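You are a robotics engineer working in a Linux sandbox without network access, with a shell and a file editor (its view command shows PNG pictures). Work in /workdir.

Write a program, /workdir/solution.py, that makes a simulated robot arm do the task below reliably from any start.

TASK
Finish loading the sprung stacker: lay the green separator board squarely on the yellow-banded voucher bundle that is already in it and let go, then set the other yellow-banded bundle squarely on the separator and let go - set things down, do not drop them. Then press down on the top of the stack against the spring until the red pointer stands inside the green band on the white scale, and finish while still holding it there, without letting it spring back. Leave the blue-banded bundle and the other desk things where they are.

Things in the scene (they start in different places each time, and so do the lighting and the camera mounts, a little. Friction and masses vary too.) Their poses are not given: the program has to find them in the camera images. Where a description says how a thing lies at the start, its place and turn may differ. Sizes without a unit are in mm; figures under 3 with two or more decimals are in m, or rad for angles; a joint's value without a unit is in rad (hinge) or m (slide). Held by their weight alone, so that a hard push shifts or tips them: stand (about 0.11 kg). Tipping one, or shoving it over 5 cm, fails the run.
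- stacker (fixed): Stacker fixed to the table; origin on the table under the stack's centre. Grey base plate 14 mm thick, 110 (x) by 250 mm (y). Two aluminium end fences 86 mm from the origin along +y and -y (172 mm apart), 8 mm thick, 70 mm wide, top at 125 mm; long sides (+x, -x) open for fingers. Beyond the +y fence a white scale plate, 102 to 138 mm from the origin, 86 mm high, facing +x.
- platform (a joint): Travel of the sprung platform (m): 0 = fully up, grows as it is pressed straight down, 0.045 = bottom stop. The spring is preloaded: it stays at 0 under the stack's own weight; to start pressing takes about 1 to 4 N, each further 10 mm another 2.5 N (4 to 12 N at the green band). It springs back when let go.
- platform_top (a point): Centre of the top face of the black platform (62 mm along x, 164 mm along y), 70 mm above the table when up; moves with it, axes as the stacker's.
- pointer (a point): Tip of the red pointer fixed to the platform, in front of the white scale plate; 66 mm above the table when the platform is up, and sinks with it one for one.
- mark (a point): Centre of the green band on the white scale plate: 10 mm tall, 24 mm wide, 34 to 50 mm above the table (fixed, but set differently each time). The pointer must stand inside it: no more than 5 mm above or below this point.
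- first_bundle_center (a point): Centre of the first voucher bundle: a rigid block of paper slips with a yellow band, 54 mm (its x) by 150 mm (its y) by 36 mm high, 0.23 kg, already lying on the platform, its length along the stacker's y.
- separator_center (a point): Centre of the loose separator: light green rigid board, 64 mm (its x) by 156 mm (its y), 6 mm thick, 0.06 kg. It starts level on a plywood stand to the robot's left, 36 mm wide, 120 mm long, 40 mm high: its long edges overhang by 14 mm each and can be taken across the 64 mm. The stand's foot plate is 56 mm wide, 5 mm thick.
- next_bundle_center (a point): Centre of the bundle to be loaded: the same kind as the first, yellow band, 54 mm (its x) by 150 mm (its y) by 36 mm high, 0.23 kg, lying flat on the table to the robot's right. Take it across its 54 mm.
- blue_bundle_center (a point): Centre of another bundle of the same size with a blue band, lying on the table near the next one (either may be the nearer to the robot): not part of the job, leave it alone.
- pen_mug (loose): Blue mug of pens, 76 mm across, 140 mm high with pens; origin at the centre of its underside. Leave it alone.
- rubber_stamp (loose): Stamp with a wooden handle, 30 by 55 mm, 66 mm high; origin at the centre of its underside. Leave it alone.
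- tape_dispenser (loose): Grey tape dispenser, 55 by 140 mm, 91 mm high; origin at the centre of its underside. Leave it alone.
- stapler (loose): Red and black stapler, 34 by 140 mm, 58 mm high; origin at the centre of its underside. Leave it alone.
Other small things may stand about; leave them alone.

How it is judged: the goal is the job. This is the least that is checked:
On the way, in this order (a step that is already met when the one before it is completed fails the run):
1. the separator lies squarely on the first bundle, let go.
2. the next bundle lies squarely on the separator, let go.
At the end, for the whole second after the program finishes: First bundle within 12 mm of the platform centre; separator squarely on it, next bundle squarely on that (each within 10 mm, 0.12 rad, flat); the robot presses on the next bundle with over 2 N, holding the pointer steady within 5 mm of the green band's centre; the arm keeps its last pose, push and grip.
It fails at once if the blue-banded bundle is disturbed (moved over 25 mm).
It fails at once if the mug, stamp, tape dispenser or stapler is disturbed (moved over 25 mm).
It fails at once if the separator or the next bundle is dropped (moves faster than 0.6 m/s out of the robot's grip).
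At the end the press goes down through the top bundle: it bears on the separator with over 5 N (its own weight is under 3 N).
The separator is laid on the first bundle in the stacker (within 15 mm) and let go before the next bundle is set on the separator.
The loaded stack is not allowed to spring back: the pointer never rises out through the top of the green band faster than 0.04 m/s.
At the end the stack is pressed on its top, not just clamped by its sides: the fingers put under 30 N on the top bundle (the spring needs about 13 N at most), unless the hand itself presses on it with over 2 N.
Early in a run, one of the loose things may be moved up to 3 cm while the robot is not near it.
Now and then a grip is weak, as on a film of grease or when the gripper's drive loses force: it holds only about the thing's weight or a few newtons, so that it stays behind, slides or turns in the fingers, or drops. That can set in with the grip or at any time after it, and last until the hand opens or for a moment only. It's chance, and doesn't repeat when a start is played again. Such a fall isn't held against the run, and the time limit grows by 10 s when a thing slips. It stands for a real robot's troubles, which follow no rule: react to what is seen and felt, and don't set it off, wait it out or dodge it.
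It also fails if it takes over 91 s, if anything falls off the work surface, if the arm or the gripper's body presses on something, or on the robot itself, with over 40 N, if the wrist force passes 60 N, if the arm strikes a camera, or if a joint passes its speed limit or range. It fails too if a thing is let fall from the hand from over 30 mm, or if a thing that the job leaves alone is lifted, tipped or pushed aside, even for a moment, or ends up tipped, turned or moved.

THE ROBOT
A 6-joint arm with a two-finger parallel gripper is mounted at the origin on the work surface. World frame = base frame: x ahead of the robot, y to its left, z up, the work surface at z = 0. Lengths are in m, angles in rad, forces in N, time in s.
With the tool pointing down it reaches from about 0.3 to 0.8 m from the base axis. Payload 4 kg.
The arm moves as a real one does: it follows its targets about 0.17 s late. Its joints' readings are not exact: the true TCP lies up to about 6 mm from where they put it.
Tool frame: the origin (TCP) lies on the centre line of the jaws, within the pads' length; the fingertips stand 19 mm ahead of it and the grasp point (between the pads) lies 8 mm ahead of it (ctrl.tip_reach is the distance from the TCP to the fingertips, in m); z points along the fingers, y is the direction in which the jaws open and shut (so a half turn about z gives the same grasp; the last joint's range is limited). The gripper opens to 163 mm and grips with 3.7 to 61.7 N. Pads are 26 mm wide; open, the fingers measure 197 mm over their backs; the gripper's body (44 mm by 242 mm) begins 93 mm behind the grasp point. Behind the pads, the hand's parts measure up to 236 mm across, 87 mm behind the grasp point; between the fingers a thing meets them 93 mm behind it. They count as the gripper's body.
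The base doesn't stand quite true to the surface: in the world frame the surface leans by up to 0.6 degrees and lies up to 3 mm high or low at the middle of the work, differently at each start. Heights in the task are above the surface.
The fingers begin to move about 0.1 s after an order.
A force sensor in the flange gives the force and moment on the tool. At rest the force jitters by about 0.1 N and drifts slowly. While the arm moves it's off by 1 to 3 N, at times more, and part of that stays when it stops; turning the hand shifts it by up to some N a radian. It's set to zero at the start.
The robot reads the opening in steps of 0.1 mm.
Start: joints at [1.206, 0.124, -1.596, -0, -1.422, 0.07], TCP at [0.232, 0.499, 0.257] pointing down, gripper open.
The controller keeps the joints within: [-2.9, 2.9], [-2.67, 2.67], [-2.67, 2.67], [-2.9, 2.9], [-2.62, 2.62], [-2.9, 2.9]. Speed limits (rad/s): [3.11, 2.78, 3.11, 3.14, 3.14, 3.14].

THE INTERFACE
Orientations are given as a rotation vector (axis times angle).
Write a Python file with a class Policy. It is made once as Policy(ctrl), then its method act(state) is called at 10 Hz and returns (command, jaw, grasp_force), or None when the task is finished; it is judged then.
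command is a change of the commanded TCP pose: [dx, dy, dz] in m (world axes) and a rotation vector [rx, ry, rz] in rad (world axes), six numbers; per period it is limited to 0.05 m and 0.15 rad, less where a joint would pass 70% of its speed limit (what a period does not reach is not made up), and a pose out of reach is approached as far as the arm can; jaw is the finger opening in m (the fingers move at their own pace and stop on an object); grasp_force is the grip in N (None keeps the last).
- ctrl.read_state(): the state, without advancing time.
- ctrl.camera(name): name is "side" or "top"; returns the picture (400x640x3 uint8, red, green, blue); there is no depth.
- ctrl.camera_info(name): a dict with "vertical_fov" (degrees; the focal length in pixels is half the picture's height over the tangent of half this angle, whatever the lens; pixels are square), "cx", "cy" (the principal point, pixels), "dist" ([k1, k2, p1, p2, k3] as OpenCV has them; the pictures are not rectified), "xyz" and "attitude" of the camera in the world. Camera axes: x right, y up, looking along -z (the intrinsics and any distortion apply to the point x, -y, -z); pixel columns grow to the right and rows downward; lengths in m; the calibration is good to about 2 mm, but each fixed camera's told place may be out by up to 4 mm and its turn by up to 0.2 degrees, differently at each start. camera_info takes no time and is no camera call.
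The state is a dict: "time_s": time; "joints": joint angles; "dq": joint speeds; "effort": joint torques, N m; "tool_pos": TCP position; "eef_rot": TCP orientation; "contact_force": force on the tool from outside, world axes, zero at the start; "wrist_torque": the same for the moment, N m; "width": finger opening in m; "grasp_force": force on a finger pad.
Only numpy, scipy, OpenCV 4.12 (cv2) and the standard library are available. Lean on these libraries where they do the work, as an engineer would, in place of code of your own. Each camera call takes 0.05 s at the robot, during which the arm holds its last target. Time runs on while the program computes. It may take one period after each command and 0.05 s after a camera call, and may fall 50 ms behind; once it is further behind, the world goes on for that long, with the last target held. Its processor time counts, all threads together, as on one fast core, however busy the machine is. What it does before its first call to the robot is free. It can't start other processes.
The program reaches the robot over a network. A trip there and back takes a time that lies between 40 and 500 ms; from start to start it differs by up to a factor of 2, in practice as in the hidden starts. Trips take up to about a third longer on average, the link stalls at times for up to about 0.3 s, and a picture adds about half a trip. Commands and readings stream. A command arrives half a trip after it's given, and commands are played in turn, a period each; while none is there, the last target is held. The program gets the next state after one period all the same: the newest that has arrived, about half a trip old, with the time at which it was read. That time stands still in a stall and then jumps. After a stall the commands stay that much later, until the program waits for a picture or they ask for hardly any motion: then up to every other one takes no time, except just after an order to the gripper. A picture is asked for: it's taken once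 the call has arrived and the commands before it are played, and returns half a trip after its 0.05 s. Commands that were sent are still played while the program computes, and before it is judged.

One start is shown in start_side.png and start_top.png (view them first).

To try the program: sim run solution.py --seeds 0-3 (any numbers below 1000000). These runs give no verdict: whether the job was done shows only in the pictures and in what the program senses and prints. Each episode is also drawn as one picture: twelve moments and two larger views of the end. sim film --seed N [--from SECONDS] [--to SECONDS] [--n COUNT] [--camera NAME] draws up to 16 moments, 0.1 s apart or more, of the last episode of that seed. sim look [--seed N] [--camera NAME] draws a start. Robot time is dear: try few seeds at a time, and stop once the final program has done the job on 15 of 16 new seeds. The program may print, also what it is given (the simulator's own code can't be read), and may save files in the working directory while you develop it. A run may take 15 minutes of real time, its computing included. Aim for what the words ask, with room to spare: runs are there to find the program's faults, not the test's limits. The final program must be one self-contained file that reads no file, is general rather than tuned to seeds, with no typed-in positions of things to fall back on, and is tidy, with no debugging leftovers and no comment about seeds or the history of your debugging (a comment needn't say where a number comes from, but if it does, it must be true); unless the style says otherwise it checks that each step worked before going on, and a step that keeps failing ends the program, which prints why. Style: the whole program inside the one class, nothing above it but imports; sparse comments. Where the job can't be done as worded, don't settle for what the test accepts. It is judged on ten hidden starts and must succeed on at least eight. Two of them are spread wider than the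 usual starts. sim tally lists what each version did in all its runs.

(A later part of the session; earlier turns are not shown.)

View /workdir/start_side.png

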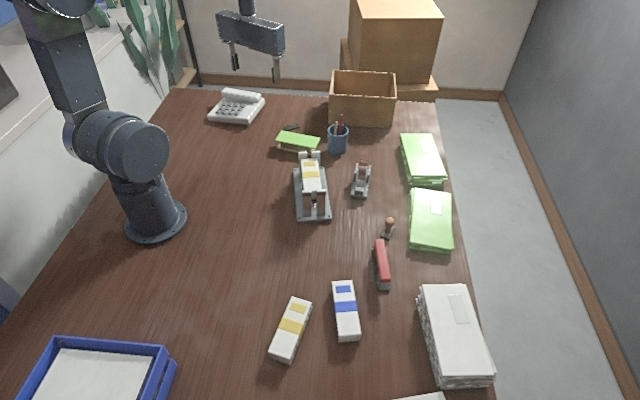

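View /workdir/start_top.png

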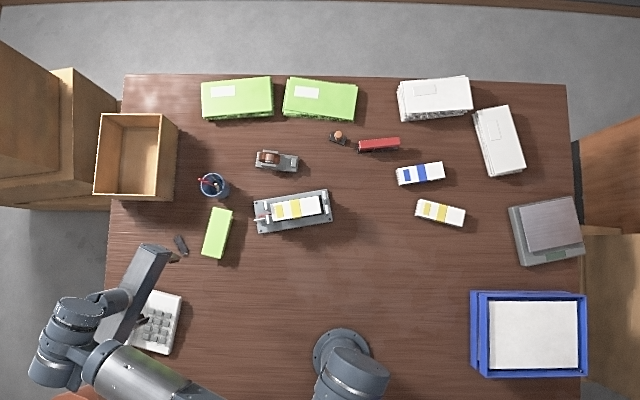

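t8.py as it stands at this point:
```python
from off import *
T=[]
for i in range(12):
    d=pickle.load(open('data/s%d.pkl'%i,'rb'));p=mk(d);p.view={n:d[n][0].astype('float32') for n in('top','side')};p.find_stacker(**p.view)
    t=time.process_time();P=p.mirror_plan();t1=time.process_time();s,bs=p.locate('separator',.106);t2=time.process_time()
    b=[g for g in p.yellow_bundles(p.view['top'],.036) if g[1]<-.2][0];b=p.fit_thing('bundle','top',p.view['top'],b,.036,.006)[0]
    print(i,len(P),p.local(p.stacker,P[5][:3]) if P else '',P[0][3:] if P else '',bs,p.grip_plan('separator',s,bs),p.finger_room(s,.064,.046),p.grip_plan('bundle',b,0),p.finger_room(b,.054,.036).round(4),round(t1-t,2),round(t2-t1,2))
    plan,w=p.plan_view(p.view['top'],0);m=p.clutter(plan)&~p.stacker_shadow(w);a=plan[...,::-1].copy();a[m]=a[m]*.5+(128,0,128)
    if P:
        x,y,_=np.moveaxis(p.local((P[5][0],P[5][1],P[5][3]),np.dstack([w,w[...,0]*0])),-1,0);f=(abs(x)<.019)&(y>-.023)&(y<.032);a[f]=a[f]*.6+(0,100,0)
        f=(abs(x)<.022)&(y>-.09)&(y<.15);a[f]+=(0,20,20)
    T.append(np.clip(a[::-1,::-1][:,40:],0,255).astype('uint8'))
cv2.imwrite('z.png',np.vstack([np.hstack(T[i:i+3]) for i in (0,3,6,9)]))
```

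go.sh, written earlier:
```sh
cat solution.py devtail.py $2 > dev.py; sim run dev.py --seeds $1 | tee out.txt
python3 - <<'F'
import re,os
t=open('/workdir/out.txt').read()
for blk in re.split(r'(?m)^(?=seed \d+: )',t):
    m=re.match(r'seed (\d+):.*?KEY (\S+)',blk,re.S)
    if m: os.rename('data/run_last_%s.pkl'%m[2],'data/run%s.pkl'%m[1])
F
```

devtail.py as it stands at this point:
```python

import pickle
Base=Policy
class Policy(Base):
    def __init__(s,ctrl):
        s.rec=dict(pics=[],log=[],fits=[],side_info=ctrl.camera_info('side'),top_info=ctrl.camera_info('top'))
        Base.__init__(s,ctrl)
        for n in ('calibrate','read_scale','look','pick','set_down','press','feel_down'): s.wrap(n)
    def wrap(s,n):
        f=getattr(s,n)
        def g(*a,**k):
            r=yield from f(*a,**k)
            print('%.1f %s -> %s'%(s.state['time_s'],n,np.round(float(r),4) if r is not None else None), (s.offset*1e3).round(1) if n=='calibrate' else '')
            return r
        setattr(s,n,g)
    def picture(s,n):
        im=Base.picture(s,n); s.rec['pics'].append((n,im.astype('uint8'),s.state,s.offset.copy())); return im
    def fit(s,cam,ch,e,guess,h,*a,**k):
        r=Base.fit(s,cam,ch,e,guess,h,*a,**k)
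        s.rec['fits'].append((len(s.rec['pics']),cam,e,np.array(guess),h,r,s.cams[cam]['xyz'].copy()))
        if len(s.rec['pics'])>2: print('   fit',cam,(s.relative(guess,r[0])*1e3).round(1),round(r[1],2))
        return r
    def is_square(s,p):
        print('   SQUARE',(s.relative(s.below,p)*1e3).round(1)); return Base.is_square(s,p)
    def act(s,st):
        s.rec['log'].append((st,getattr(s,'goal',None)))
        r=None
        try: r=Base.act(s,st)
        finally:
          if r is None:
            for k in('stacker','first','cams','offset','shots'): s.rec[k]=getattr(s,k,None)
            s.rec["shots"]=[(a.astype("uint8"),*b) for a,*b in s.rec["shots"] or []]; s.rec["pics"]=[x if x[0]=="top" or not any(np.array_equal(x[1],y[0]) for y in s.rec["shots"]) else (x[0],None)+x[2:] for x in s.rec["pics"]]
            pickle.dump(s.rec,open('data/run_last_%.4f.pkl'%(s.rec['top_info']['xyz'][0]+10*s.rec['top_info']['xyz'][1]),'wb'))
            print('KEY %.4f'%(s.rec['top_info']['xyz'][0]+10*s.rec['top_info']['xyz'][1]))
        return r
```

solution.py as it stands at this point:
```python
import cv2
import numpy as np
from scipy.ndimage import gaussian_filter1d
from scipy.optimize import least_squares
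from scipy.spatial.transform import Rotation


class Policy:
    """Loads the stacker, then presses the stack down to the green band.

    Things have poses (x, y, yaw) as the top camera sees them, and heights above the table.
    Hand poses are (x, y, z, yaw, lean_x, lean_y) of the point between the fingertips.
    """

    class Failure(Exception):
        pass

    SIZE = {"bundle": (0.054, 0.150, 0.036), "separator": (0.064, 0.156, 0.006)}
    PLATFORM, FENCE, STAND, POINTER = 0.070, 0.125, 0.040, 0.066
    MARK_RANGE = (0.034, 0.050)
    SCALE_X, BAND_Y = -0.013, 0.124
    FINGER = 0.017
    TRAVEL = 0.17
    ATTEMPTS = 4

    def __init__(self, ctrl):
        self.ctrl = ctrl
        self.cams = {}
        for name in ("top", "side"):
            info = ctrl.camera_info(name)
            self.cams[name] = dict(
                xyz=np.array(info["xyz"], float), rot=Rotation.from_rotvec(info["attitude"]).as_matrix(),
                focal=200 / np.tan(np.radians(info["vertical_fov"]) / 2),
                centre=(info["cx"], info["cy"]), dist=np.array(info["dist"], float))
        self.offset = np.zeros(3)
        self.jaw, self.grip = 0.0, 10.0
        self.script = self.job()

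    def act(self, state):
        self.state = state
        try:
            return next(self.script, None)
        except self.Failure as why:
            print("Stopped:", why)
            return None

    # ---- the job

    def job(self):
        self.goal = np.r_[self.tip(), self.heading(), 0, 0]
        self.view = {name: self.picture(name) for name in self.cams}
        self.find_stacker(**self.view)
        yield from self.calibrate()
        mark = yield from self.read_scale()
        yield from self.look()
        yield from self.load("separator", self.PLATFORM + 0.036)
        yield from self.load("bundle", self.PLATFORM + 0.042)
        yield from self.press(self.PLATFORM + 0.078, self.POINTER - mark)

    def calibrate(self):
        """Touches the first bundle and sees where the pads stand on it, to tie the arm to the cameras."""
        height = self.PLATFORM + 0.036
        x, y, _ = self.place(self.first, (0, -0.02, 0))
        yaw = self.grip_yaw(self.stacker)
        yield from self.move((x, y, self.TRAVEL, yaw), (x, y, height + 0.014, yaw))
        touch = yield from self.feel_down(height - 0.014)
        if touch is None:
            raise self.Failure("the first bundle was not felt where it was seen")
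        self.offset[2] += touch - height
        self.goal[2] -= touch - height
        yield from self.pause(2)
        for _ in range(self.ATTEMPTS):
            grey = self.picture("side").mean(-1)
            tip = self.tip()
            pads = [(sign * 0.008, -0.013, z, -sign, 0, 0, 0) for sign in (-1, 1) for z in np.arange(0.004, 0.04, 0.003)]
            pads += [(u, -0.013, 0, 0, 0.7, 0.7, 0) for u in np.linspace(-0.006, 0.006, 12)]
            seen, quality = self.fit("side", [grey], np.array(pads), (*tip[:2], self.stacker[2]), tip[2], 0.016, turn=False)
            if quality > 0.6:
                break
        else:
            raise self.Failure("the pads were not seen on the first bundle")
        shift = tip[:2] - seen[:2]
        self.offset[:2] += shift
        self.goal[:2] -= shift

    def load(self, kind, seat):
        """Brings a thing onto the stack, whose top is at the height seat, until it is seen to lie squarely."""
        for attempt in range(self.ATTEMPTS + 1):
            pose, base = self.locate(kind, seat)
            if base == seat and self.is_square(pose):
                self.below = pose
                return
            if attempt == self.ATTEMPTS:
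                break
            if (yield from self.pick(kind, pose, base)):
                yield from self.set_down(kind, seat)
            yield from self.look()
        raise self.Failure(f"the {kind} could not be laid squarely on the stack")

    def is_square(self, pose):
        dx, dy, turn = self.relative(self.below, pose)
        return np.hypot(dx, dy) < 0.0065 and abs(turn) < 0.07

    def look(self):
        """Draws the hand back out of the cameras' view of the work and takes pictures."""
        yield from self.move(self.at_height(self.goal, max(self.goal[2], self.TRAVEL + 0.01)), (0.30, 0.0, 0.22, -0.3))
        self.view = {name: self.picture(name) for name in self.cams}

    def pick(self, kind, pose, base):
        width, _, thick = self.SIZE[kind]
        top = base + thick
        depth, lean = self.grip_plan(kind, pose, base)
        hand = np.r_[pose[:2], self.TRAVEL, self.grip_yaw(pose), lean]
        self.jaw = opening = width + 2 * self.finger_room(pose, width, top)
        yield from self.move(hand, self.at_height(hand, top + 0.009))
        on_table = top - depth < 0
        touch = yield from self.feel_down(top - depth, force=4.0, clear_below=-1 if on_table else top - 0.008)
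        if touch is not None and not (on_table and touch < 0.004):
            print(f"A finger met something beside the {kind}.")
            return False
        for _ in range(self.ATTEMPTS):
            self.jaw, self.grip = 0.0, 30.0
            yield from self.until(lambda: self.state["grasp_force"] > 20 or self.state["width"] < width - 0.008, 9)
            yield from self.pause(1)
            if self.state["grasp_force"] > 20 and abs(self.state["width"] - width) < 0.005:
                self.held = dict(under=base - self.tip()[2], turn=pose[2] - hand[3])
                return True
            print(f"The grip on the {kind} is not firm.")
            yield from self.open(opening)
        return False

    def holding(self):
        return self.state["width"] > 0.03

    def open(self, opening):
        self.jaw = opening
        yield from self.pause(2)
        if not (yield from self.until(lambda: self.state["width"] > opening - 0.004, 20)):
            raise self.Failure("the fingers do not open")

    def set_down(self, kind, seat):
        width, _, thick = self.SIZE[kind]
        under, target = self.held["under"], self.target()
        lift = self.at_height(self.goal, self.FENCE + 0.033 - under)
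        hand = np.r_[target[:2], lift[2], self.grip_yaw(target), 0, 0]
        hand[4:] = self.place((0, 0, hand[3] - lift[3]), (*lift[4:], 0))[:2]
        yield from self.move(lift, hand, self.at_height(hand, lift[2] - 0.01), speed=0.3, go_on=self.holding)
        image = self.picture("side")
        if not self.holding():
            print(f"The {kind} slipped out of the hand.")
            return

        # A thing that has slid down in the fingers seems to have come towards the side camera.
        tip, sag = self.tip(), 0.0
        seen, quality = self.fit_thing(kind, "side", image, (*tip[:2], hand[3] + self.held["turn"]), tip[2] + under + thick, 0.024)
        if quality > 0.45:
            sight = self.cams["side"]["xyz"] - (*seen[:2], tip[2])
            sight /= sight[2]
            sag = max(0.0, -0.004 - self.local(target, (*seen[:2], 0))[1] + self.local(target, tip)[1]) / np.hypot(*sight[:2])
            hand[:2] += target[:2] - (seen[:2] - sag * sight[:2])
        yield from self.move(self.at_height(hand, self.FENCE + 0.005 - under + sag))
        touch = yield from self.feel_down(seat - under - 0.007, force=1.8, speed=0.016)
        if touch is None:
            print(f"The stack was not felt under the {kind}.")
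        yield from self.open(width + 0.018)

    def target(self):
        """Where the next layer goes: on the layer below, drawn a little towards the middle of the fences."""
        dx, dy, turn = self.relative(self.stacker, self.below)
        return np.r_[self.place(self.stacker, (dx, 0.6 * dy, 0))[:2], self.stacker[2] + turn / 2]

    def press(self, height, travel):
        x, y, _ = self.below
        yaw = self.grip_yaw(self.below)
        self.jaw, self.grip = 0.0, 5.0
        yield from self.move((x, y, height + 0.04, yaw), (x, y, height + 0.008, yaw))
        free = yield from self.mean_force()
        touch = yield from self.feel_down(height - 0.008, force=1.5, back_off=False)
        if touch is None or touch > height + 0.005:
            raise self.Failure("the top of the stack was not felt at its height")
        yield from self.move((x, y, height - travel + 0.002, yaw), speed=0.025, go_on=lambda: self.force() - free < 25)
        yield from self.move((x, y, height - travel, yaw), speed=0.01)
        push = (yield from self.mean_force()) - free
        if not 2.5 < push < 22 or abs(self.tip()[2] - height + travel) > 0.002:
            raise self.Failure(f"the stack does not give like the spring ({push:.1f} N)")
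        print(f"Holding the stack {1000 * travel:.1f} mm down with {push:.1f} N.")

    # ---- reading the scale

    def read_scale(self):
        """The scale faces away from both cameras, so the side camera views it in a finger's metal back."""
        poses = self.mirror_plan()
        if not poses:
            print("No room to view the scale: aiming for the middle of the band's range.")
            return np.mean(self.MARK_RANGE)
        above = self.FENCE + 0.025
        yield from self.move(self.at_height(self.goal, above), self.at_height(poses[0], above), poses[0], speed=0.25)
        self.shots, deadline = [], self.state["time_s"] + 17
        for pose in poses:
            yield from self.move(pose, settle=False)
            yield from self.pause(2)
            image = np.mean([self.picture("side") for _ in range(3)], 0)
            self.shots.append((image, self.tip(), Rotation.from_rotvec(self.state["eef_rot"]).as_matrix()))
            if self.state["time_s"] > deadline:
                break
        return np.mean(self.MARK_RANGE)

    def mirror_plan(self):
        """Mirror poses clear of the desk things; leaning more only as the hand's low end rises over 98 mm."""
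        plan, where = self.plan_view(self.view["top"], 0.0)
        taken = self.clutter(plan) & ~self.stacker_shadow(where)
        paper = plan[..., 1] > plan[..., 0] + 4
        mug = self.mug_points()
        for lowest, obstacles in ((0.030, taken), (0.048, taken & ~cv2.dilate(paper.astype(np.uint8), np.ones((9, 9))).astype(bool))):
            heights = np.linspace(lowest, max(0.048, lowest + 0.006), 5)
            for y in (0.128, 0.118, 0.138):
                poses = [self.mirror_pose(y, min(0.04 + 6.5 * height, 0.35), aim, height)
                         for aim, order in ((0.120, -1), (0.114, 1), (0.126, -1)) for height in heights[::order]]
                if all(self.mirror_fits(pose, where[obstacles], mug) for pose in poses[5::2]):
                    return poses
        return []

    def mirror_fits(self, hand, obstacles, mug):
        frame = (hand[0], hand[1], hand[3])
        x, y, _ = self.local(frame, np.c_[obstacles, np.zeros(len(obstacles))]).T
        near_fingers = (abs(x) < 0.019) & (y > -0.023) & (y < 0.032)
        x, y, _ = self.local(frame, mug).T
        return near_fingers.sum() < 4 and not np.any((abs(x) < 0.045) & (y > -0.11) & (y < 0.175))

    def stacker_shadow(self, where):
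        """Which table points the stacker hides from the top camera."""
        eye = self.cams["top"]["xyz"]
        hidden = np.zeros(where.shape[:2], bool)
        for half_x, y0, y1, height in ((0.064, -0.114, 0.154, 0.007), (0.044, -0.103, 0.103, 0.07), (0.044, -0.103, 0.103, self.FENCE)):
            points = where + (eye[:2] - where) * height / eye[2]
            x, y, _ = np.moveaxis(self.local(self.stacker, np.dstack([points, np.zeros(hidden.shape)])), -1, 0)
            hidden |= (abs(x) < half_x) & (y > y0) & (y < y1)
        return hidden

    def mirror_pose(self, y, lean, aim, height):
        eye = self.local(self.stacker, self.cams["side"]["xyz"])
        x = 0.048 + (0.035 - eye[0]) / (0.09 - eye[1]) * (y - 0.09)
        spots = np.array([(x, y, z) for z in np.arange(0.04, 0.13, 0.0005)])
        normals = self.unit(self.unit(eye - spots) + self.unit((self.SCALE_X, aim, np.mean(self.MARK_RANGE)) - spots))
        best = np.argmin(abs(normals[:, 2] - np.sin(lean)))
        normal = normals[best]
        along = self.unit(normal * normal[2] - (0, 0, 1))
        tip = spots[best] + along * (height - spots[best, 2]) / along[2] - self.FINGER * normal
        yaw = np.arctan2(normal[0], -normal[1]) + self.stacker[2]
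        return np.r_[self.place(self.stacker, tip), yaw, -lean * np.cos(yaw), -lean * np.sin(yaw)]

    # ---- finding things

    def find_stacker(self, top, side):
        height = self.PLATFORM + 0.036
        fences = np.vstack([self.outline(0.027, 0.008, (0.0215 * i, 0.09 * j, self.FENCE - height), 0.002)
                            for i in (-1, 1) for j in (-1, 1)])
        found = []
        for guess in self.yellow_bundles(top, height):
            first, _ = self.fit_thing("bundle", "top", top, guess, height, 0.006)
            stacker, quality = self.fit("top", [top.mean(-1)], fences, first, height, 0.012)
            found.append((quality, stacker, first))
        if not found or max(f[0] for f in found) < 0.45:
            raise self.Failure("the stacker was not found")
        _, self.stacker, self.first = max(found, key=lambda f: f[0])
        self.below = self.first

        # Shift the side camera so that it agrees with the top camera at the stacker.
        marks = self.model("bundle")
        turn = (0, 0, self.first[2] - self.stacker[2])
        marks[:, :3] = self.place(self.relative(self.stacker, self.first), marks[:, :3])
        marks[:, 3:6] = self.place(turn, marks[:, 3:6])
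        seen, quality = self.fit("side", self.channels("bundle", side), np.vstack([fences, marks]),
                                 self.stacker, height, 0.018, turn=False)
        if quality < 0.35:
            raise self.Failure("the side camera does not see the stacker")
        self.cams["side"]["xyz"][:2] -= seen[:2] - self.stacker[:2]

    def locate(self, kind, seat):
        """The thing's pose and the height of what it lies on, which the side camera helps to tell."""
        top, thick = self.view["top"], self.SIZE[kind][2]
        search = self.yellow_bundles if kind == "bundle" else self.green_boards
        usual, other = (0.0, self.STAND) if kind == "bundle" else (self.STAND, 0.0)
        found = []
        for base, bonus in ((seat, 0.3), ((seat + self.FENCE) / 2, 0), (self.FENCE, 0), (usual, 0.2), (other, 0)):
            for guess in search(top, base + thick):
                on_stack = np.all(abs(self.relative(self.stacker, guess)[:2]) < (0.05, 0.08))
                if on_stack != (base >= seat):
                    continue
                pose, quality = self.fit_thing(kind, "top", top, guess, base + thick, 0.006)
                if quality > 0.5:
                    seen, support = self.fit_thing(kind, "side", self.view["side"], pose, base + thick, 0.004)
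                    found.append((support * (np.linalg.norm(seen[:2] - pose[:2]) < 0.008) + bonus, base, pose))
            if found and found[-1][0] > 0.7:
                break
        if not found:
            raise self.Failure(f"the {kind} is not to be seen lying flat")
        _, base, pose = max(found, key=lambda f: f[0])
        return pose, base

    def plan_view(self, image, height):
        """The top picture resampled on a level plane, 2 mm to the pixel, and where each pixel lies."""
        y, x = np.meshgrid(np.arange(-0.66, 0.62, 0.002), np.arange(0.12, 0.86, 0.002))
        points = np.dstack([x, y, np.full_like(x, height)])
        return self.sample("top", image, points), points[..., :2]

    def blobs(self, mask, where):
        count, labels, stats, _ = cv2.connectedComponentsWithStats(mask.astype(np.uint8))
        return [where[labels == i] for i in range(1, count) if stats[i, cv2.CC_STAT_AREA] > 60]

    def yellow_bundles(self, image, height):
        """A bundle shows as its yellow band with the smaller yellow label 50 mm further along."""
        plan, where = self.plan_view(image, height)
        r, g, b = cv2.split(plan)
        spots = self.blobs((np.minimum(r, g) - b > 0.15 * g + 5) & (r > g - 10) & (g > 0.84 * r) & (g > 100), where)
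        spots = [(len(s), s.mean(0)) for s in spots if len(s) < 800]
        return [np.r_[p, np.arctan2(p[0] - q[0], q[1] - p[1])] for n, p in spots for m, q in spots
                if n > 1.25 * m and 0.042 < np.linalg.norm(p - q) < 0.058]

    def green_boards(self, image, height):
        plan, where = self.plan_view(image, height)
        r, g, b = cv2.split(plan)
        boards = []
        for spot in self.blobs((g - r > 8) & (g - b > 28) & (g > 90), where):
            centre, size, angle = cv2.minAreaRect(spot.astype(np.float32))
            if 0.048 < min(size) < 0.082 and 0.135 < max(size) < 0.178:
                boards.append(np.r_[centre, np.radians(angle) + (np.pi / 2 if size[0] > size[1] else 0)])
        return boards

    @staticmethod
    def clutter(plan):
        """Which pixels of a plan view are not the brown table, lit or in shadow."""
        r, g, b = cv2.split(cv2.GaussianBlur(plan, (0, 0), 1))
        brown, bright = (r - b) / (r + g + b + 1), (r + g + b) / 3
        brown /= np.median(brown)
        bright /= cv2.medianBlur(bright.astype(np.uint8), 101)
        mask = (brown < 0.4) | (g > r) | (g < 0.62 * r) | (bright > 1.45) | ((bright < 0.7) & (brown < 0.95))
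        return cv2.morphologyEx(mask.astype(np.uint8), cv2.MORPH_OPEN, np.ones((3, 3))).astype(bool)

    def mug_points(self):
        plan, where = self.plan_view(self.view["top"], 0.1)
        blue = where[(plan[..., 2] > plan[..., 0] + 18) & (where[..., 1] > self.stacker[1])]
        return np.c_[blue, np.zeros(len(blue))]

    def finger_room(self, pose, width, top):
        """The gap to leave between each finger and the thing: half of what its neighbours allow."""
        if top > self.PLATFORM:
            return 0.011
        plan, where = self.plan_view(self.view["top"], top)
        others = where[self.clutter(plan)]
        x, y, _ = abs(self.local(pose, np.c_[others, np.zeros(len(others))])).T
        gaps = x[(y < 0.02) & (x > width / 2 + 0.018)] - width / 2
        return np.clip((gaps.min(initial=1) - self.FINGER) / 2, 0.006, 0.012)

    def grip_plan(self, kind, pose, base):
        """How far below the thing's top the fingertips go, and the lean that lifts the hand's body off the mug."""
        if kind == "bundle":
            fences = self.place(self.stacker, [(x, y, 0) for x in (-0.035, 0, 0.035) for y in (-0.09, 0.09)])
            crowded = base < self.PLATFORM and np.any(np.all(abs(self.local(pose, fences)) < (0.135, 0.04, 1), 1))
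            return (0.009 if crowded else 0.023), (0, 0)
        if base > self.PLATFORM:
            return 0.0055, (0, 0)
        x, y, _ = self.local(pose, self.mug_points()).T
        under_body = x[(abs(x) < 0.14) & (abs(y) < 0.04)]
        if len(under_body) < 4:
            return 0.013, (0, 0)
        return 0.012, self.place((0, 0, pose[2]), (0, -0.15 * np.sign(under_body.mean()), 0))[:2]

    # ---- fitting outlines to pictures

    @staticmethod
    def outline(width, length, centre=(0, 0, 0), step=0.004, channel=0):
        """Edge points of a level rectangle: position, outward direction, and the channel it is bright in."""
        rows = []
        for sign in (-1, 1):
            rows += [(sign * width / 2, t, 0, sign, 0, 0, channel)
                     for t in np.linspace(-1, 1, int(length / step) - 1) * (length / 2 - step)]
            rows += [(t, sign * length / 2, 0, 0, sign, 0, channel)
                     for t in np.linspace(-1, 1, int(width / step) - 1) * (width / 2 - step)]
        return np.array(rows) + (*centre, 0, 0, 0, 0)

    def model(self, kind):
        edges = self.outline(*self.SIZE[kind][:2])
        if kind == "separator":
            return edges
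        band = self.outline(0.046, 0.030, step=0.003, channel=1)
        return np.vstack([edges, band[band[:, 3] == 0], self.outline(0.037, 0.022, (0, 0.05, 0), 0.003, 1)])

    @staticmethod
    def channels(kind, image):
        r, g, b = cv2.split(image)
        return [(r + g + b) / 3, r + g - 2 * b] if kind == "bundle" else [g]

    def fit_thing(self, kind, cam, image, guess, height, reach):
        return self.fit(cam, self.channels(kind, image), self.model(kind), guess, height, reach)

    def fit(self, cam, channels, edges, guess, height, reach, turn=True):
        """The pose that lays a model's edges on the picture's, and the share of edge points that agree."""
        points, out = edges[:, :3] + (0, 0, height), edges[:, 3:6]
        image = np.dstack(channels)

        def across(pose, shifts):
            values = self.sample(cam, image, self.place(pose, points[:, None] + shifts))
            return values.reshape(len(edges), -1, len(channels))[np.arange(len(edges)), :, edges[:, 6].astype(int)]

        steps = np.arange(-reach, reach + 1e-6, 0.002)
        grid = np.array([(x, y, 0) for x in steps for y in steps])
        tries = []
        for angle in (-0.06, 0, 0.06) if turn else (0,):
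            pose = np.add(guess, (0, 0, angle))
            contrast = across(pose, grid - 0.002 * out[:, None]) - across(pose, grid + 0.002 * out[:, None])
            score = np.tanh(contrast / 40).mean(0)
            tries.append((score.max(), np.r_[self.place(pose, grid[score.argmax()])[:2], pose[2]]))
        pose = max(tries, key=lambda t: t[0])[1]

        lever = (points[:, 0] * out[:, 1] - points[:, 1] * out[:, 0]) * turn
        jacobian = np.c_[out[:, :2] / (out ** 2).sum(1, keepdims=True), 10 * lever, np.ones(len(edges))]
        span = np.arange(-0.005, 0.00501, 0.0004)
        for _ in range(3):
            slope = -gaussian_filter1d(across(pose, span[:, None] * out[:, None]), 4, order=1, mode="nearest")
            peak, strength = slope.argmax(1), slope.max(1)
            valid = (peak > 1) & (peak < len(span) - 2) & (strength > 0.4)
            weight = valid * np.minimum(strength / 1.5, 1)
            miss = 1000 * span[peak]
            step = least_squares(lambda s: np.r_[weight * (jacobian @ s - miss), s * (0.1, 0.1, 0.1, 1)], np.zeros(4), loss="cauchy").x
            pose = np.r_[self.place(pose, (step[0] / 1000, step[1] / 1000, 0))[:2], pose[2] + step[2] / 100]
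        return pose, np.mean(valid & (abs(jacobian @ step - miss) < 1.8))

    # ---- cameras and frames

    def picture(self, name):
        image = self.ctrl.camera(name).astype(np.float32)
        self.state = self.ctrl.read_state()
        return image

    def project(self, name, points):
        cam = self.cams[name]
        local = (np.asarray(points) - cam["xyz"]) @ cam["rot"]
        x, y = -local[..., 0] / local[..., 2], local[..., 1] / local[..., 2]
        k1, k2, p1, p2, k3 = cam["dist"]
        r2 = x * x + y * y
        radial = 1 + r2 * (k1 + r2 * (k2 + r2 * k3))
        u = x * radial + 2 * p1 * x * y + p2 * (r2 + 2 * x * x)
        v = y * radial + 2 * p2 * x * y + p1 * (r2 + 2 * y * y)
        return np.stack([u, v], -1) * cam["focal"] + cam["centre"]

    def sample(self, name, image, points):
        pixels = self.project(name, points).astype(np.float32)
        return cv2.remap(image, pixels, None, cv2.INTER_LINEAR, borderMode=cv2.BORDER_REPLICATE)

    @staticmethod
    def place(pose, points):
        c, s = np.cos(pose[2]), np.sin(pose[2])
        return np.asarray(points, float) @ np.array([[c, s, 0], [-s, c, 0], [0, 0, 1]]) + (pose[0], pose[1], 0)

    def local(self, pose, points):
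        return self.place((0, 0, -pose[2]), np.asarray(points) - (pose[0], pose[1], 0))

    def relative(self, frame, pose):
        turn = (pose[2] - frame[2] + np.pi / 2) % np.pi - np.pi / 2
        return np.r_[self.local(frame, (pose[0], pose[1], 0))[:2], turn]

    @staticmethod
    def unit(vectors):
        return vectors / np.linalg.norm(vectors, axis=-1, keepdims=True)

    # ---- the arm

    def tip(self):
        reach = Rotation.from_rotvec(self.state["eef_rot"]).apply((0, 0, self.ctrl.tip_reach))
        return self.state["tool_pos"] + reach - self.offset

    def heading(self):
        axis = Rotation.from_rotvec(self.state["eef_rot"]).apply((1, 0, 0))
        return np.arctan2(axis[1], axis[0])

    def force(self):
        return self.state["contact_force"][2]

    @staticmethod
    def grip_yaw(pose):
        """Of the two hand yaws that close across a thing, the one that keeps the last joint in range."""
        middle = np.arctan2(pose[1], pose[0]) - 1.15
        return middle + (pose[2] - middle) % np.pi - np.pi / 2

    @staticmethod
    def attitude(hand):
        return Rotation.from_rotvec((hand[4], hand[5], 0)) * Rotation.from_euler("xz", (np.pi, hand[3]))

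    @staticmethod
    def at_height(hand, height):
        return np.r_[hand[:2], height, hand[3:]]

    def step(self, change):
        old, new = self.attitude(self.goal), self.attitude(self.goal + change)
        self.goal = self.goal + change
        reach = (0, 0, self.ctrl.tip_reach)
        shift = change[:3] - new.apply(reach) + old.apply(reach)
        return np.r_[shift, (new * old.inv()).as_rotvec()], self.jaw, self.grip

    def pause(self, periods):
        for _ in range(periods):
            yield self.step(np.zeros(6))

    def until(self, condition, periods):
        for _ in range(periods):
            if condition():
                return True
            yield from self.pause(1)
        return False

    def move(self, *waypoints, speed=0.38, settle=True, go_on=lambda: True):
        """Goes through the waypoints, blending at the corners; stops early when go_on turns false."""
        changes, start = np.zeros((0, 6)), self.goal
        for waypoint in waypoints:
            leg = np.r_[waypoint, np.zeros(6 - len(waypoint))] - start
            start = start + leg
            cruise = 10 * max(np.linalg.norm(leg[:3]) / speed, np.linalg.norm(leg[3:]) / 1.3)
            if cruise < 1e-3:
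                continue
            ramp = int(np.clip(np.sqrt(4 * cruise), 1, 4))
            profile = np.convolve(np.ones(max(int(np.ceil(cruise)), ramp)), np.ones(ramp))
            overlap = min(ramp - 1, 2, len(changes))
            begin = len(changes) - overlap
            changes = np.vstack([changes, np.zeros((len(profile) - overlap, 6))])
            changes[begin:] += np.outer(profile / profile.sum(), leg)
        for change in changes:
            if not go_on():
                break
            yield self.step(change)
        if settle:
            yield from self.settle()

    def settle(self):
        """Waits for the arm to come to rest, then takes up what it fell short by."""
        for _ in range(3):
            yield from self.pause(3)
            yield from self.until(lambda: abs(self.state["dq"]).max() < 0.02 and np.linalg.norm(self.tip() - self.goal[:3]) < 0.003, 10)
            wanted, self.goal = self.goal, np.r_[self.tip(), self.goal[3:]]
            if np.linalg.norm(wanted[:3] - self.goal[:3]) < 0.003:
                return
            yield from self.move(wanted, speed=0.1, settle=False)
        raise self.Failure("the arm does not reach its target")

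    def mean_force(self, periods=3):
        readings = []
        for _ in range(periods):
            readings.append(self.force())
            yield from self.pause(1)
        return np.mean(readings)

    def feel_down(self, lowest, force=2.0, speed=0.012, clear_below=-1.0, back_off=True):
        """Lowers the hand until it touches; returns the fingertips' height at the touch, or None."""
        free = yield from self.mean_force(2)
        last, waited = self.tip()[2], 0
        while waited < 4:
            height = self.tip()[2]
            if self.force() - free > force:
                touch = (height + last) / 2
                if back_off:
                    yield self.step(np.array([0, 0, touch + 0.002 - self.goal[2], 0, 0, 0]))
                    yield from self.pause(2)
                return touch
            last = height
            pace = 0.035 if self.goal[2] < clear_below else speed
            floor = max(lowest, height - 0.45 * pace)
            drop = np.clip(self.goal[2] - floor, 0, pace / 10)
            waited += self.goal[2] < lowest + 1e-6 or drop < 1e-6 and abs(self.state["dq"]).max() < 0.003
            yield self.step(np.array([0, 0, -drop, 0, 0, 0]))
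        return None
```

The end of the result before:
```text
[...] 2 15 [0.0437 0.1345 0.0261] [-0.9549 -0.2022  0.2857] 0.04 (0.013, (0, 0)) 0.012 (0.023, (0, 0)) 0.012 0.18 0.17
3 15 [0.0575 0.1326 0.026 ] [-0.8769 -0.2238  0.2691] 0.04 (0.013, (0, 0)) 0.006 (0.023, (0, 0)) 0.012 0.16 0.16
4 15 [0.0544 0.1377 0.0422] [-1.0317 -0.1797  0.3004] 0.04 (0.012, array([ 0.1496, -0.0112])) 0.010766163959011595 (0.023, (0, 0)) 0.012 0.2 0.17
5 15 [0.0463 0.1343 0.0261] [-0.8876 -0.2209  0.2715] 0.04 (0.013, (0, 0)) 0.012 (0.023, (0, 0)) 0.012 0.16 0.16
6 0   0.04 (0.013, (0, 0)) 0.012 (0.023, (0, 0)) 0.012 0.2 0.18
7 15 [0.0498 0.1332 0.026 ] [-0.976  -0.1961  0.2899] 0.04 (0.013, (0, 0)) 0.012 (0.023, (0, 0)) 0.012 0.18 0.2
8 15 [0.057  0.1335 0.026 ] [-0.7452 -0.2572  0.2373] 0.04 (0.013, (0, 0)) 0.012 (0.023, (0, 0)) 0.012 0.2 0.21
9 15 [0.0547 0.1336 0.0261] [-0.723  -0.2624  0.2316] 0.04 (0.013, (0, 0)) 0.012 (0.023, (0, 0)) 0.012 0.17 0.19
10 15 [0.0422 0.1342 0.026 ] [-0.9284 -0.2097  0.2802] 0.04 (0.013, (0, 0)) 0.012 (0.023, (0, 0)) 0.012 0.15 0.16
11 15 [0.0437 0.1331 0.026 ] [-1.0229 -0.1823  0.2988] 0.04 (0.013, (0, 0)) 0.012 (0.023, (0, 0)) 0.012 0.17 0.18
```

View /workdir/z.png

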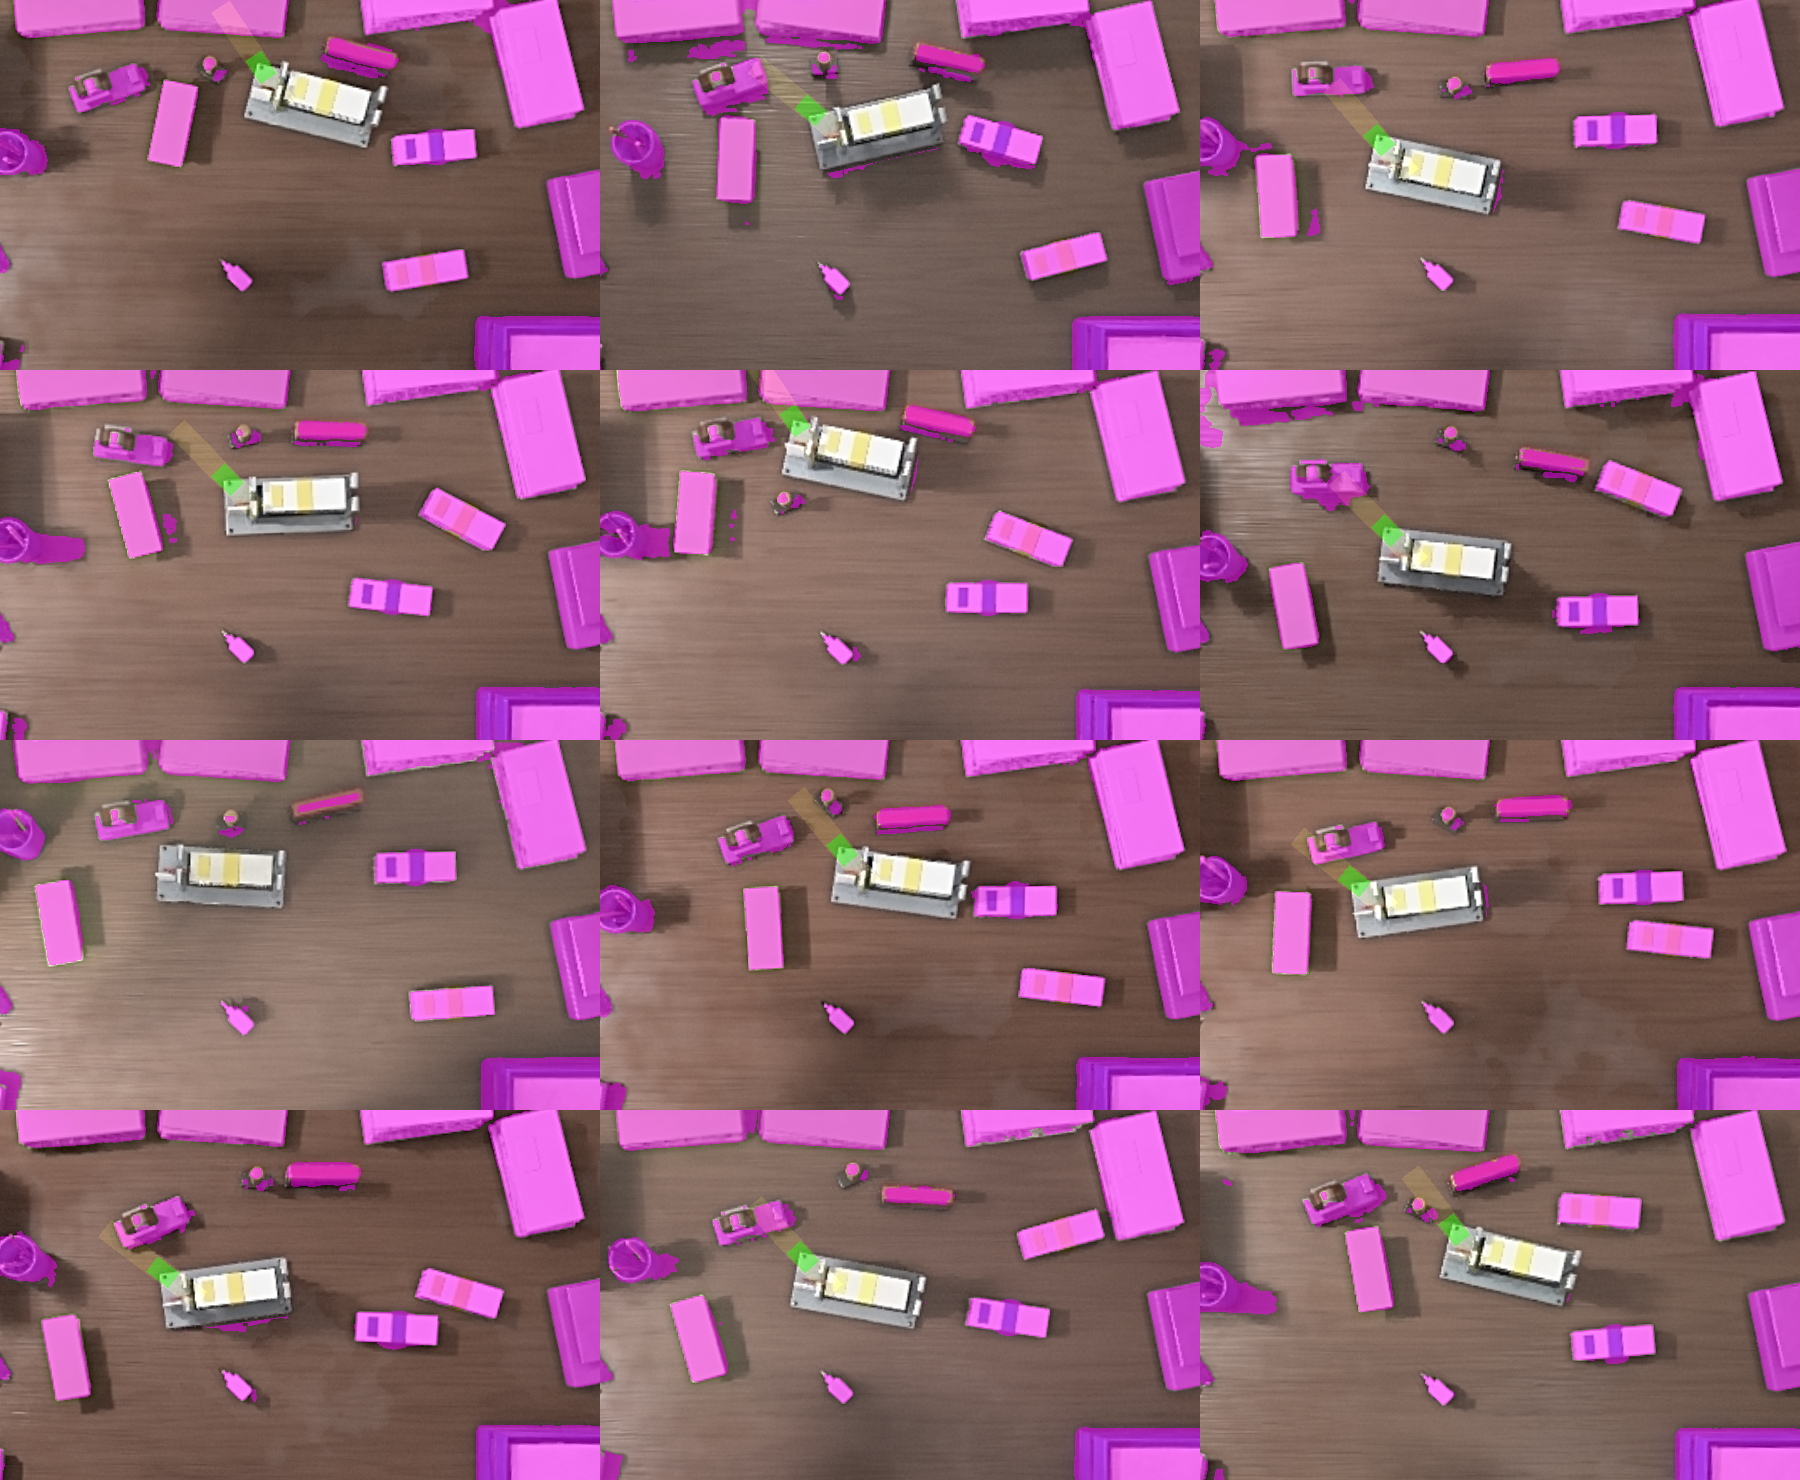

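```bash
cd /workdir; sed -i 's/for y in (0.128, 0.118, 0.138):/for y in (0.128, 0.118, 0.138, 0.110):/; s/near_fingers = (abs(x) < 0.019) & (y > -0.023) & (y < 0.032)/near_fingers = (abs(x) < 0.018) \& (y > -0.022) \& (y < 0.029)/; s/(brown < 0.95)/(brown < 0.82)/; s/x = 0.048 + (/x = 0.047 + (/' solution.py; python3 t8.py | cut -c1-150
python3 - <<'E'
t=open('/workdir/devtail.py').read()
a=t.index('            s.rec["shots"]=');b=t.index('\n',a)
t=t[:a]+'''            s.rec["shots"]=[(a.astype("float16"),*b) for a,*b in s.rec["shots"] or []]'''+t[b:]
t=t.replace("s.rec['pics'].append((n,im.astype('uint8'),","s.rec['pics'].append((n,None if s.scanning else im.astype('uint8'),").replace("            r=yield from f(*a,**k)","            s.scanning=n=='read_scale'\n            r=yield from f(*a,**k)\n            s.scanning=False").replace("        Base.__init__","        s.scanning=False\n        Base.__init__")
t=t.replace("if len(s.rec['pics'])>2: print('   fit',cam,","if len(s.rec['pics'])>2: print('   fit',cam,round(h,3),")
open('/workdir/devtail.py','w').write(t)
E
for s in 1 2 3 8; do mv data/run$s.pkl data/run${s}o.pkl; done; bash go.sh 4,6,2,11
```

```text
0 15 [0.0479 0.1331 0.026 ] [-1.0718 -0.1675  0.3073] 0.04 (0.013, (0, 0)) 0.012 (0.023, (0, 0)) 0.012 0.18 0.19
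1 15 [0.0624 0.1322 0.026 ] [-0.7509 -0.2559  0.2388] 0.04 (0.013, (0, 0)) 0.012 (0.023, (0, 0)) 0.012 0.19 0.19
2 15 [0.0428 0.1346 0.0261] [-0.9532 -0.2027  0.2854] 0.04 (0.013, (0, 0)) 0.012 (0.023, (0, 0)) 0.012 0.19 0.2
3 15 [0.0566 0.1326 0.026 ] [-0.875  -0.2244  0.2686] 0.04 (0.013, (0, 0)) 0.012 (0.023, (0, 0)) 0.012 0.17 0.17
4 15 [0.0494 0.1338 0.026 ] [-1.0304 -0.1801  0.3001] 0.04 (0.012, array([ 0.1496, -0.0112])) 0.012 (0.023, (0, 0)) 0.012 0.18 0.17
5 15 [0.0453 0.1344 0.0261] [-0.8861 -0.2213  0.2711] 0.04 (0.013, (0, 0)) 0.012 (0.023, (0, 0)) 0.012 0.15 0.18
6 15 [0.0523 0.1234 0.0261] [-0.9931 -0.1911  0.2932] 0.04 (0.013, (0, 0)) 0.012 (0.023, (0, 0)) 0.012 0.17 0.18
7 15 [0.0488 0.1333 0.026 ] [-0.9734 -0.1969  0.2894] 0.04 (0.013, (0, 0)) 0.012 (0.023, (0, 0)) 0.012 0.17 0.17
8 15 [0.0561 0.1336 0.0261] [-0.7435 -0.2576  0.2369] 0.04 (0.013, (0, 0)) 0.012 (0.023, (0, 0)) 0.012 0.16 0.17
9 15 [0.0537 0.1337 0.026 ] [-0.7218 -0.2627  0.2313] 0.04 (0.013, (0, 0)) 0.012 (0.023, (0, 0)) 0.012 0.17 0.16
10 15 [0.0413 0.1343 0.026 ] [-0.925  -0.2106  0.2795] 0.04 (0.013, (0, 0)) 0.012 (0.023, (0, 0)) 0.012 0.14 0.14
11 15 [0.0428 0.1333 0.026 ] [-1.0193 -0.1834  0.2981] 0.04 (0.013, (0, 0)) 0.012 (0.023, (0, 0)) 0.012 0.16 0.17
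seed 4: stopped at 28.79 s: the arm or the gripper's body pressed on something with over 40 N (arm forearm on usb_wall_charger_near1_c2) (28.79 s, 0.24 s of it while the program computed)
  peaks (forces smoothed over 0.04 s; joint_speed as a share of its limit): {'wrist_N': 7.24, 'joint_speed': 0.7}
  printed:
    6.3 feel_down -> 0.104 
       fit side 0.104 [-0.9 -0.8  0. ] 1.0
    6.8 calibrate -> None [ 1.   0.6 -2. ]
    27.1 read_scale -> 0.042 
seed 6: ran (63.78 s, 0.56 s of it while the program computed)
  peaks (forces smoothed over 0.04 s; joint_speed as a share of its limit): {'wrist_N': 8.67, 'joint_speed': 0.46}
  printed:
    6.1 feel_down -> 0.104 
       fit side 0.104 [0.3 0.5 0. ] 1.0
    6.5 calibrate -> None [-0.3 -0.5 -2. ]
    22.9 read_scale -> 0.042 
    25.9 look -> None 
       fit top 0.046 [ 2.2  0.2 15.1] 1.0
       fit side 0.046 [  0.8  -0.9 -21.5] 0.92
    30.8 feel_down -> None 
    31.4 pick -> 1.0 
       fit side 0.153 [-0.9 -1.9 -8. ] 0.91
    37.8 feel_down -> 0.097 
    38.2 set_down -> None 
    40.9 look -> None 
       fit top 0.112 [ 0.5 -0.5  4.2] 0.93
       fit side 0.112 [-0.3 -0.1 -1.9] 0.94
       SQUARE [  0.1  -3.3 -11. ]
       fit top 0.036 [ 0.7  1.5 17.8] 0.85
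       fit side 0.036 [-1.9  2.3 -6.4] 0.99
    45.9 feel_down -> None 
    46.5 pick -> 1.0 
       fit side 0.183 [-0.4  6.9 -5.1] 0.92
    53.3 feel_down -> 0.1225 
    53.7 set_down -> None 
    56.3 look -> None 
       fit top 0.148 [  4.3   0.9 100.6] 0.78
       fit side 0.148 [-0.8  0.8  0.3] 0.94
       SQUARE [  0.9   1.7 -11.7]
    59.9 feel_down -> 0.148 
    Holding the stack 24.0 mm down with 8.4 N.
    62.4 press -> None 
    KEY 1.0831
seed 2: ran (64.65 s, 0.55 s of it while the program computed)
  peaks (forces smoothed over 0.04 s; joint_speed as a share of its limit): {'wrist_N': 8.56, 'joint_speed': 0.47}
  printed:
    6.2 feel_down -> 0.102 
       fit side 0.104 [5.2 4.  0. ] 1.0
    6.6 calibrate -> None [-5.9 -2.8 -4. ]
    23.7 read_scale -> 0.042 
    26.6 look -> None 
       fit top 0.046 [  3.    1.3 -51.6] 1.0
       fit side 0.046 [ 2.9  0.3 14.6] 0.93
    31.4 feel_down -> None 
    32.0 pick -> 1.0 
       fit side 0.153 [0.4 1.  0. ] 0.81
    38.5 feel_down -> 0.0965 
    39.1 set_down -> None 
    42.0 look -> None 
       fit top 0.112 [-0.1 -1.1 -6.5] 0.95
       fit side 0.112 [0.  0.2 9.8] 0.95
       SQUARE [ 1.4 -4.4 -0.9]
       fit top 0.036 [ 0.3  1.  11.7] 0.89
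       fit side 0.036 [ 1.9 -0.1  5.7] 1.0
    47.1 feel_down -> None 
    47.6 pick -> 1.0 
       fit side 0.184 [ 1.6 -2.7 14.6] 0.8
    53.9 feel_down -> 0.1286 
    54.3 set_down -> None 
    56.9 look -> None 
       fit top 0.148 [ 1.3  0.5 30.3] 0.98
       fit side 0.148 [-0.6  1.4  2.3] 0.87
       SQUARE [ 2.5 -4.2  4.8]
    60.7 feel_down -> 0.1476 
    Holding the stack 24.0 mm down with 8.6 N.
    63.2 press -> None 
    KEY 1.2996
seed 11: ran (64.77 s, 0.58 s of it while the program computed)
  peaks (forces smoothed over 0.04 s; joint_speed as a share of its limit): {'wrist_N': 8.31, 'joint_speed': 0.48}
  printed:
    6.3 feel_down -> 0.1007 
       fit side 0.104 [-2.7 -0.8  0. ] 1.0
    6.8 calibrate -> None [ 2.8  0.1 -5.3]
    24.4 read_scale -> 0.042 
    27.3 look -> None 
       fit top 0.046 [ 2.  -1.1  2.2] 1.0
       fit side 0.046 [ 0.1 -0.3  4.5] 0.93
    31.9 feel_down -> None 
    32.5 pick -> 1.0 
       fit side 0.153 [ 0.7 -3.8  4.5] 0.64
    39.8 feel_down -> 0.0988 
    40.3 set_down -> None 
    43.2 look -> None 
       fit top 0.112 [-2.1 -0.7 -4.3] 0.96
       fit side 0.112 [-1.  -0.1 -0.8] 0.9
       SQUARE [ 0.  -0.3  1.8]
       fit top 0.036 [ 2.2  1.2 47.9] 0.72
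       fit side 0.036 [0.5 0.  2.3] 0.99
    47.8 feel_down -> None 
    48.4 pick -> 1.0 
       fit side 0.183 [0.2 0.2 8.2] 0.82
    53.6 feel_down -> 0.1379 
    54.2 set_down -> None 
    56.9 look -> None 
       fit top 0.148 [ 1.7  0.1 39.9] 0.89
       fit side 0.148 [ 0.4  0.8 -0. ] 0.96
       SQUARE [ 1.  -0.5  0.6]
    60.7 feel_down -> 0.1481 
    Holding the stack 24.0 mm down with 7.8 N.
    63.3 press -> None 
    KEY 1.1671
seed 2 drawn, picture: /workdir/pics/film_31_2.png
seed 4 drawn, picture: /workdir/pics/film_31_4.png
seed 6 drawn, picture: /workdir/pics/film_31_6.png
seed 11 drawn, picture: /workdir/pics/film_31_11.png
4 run
```

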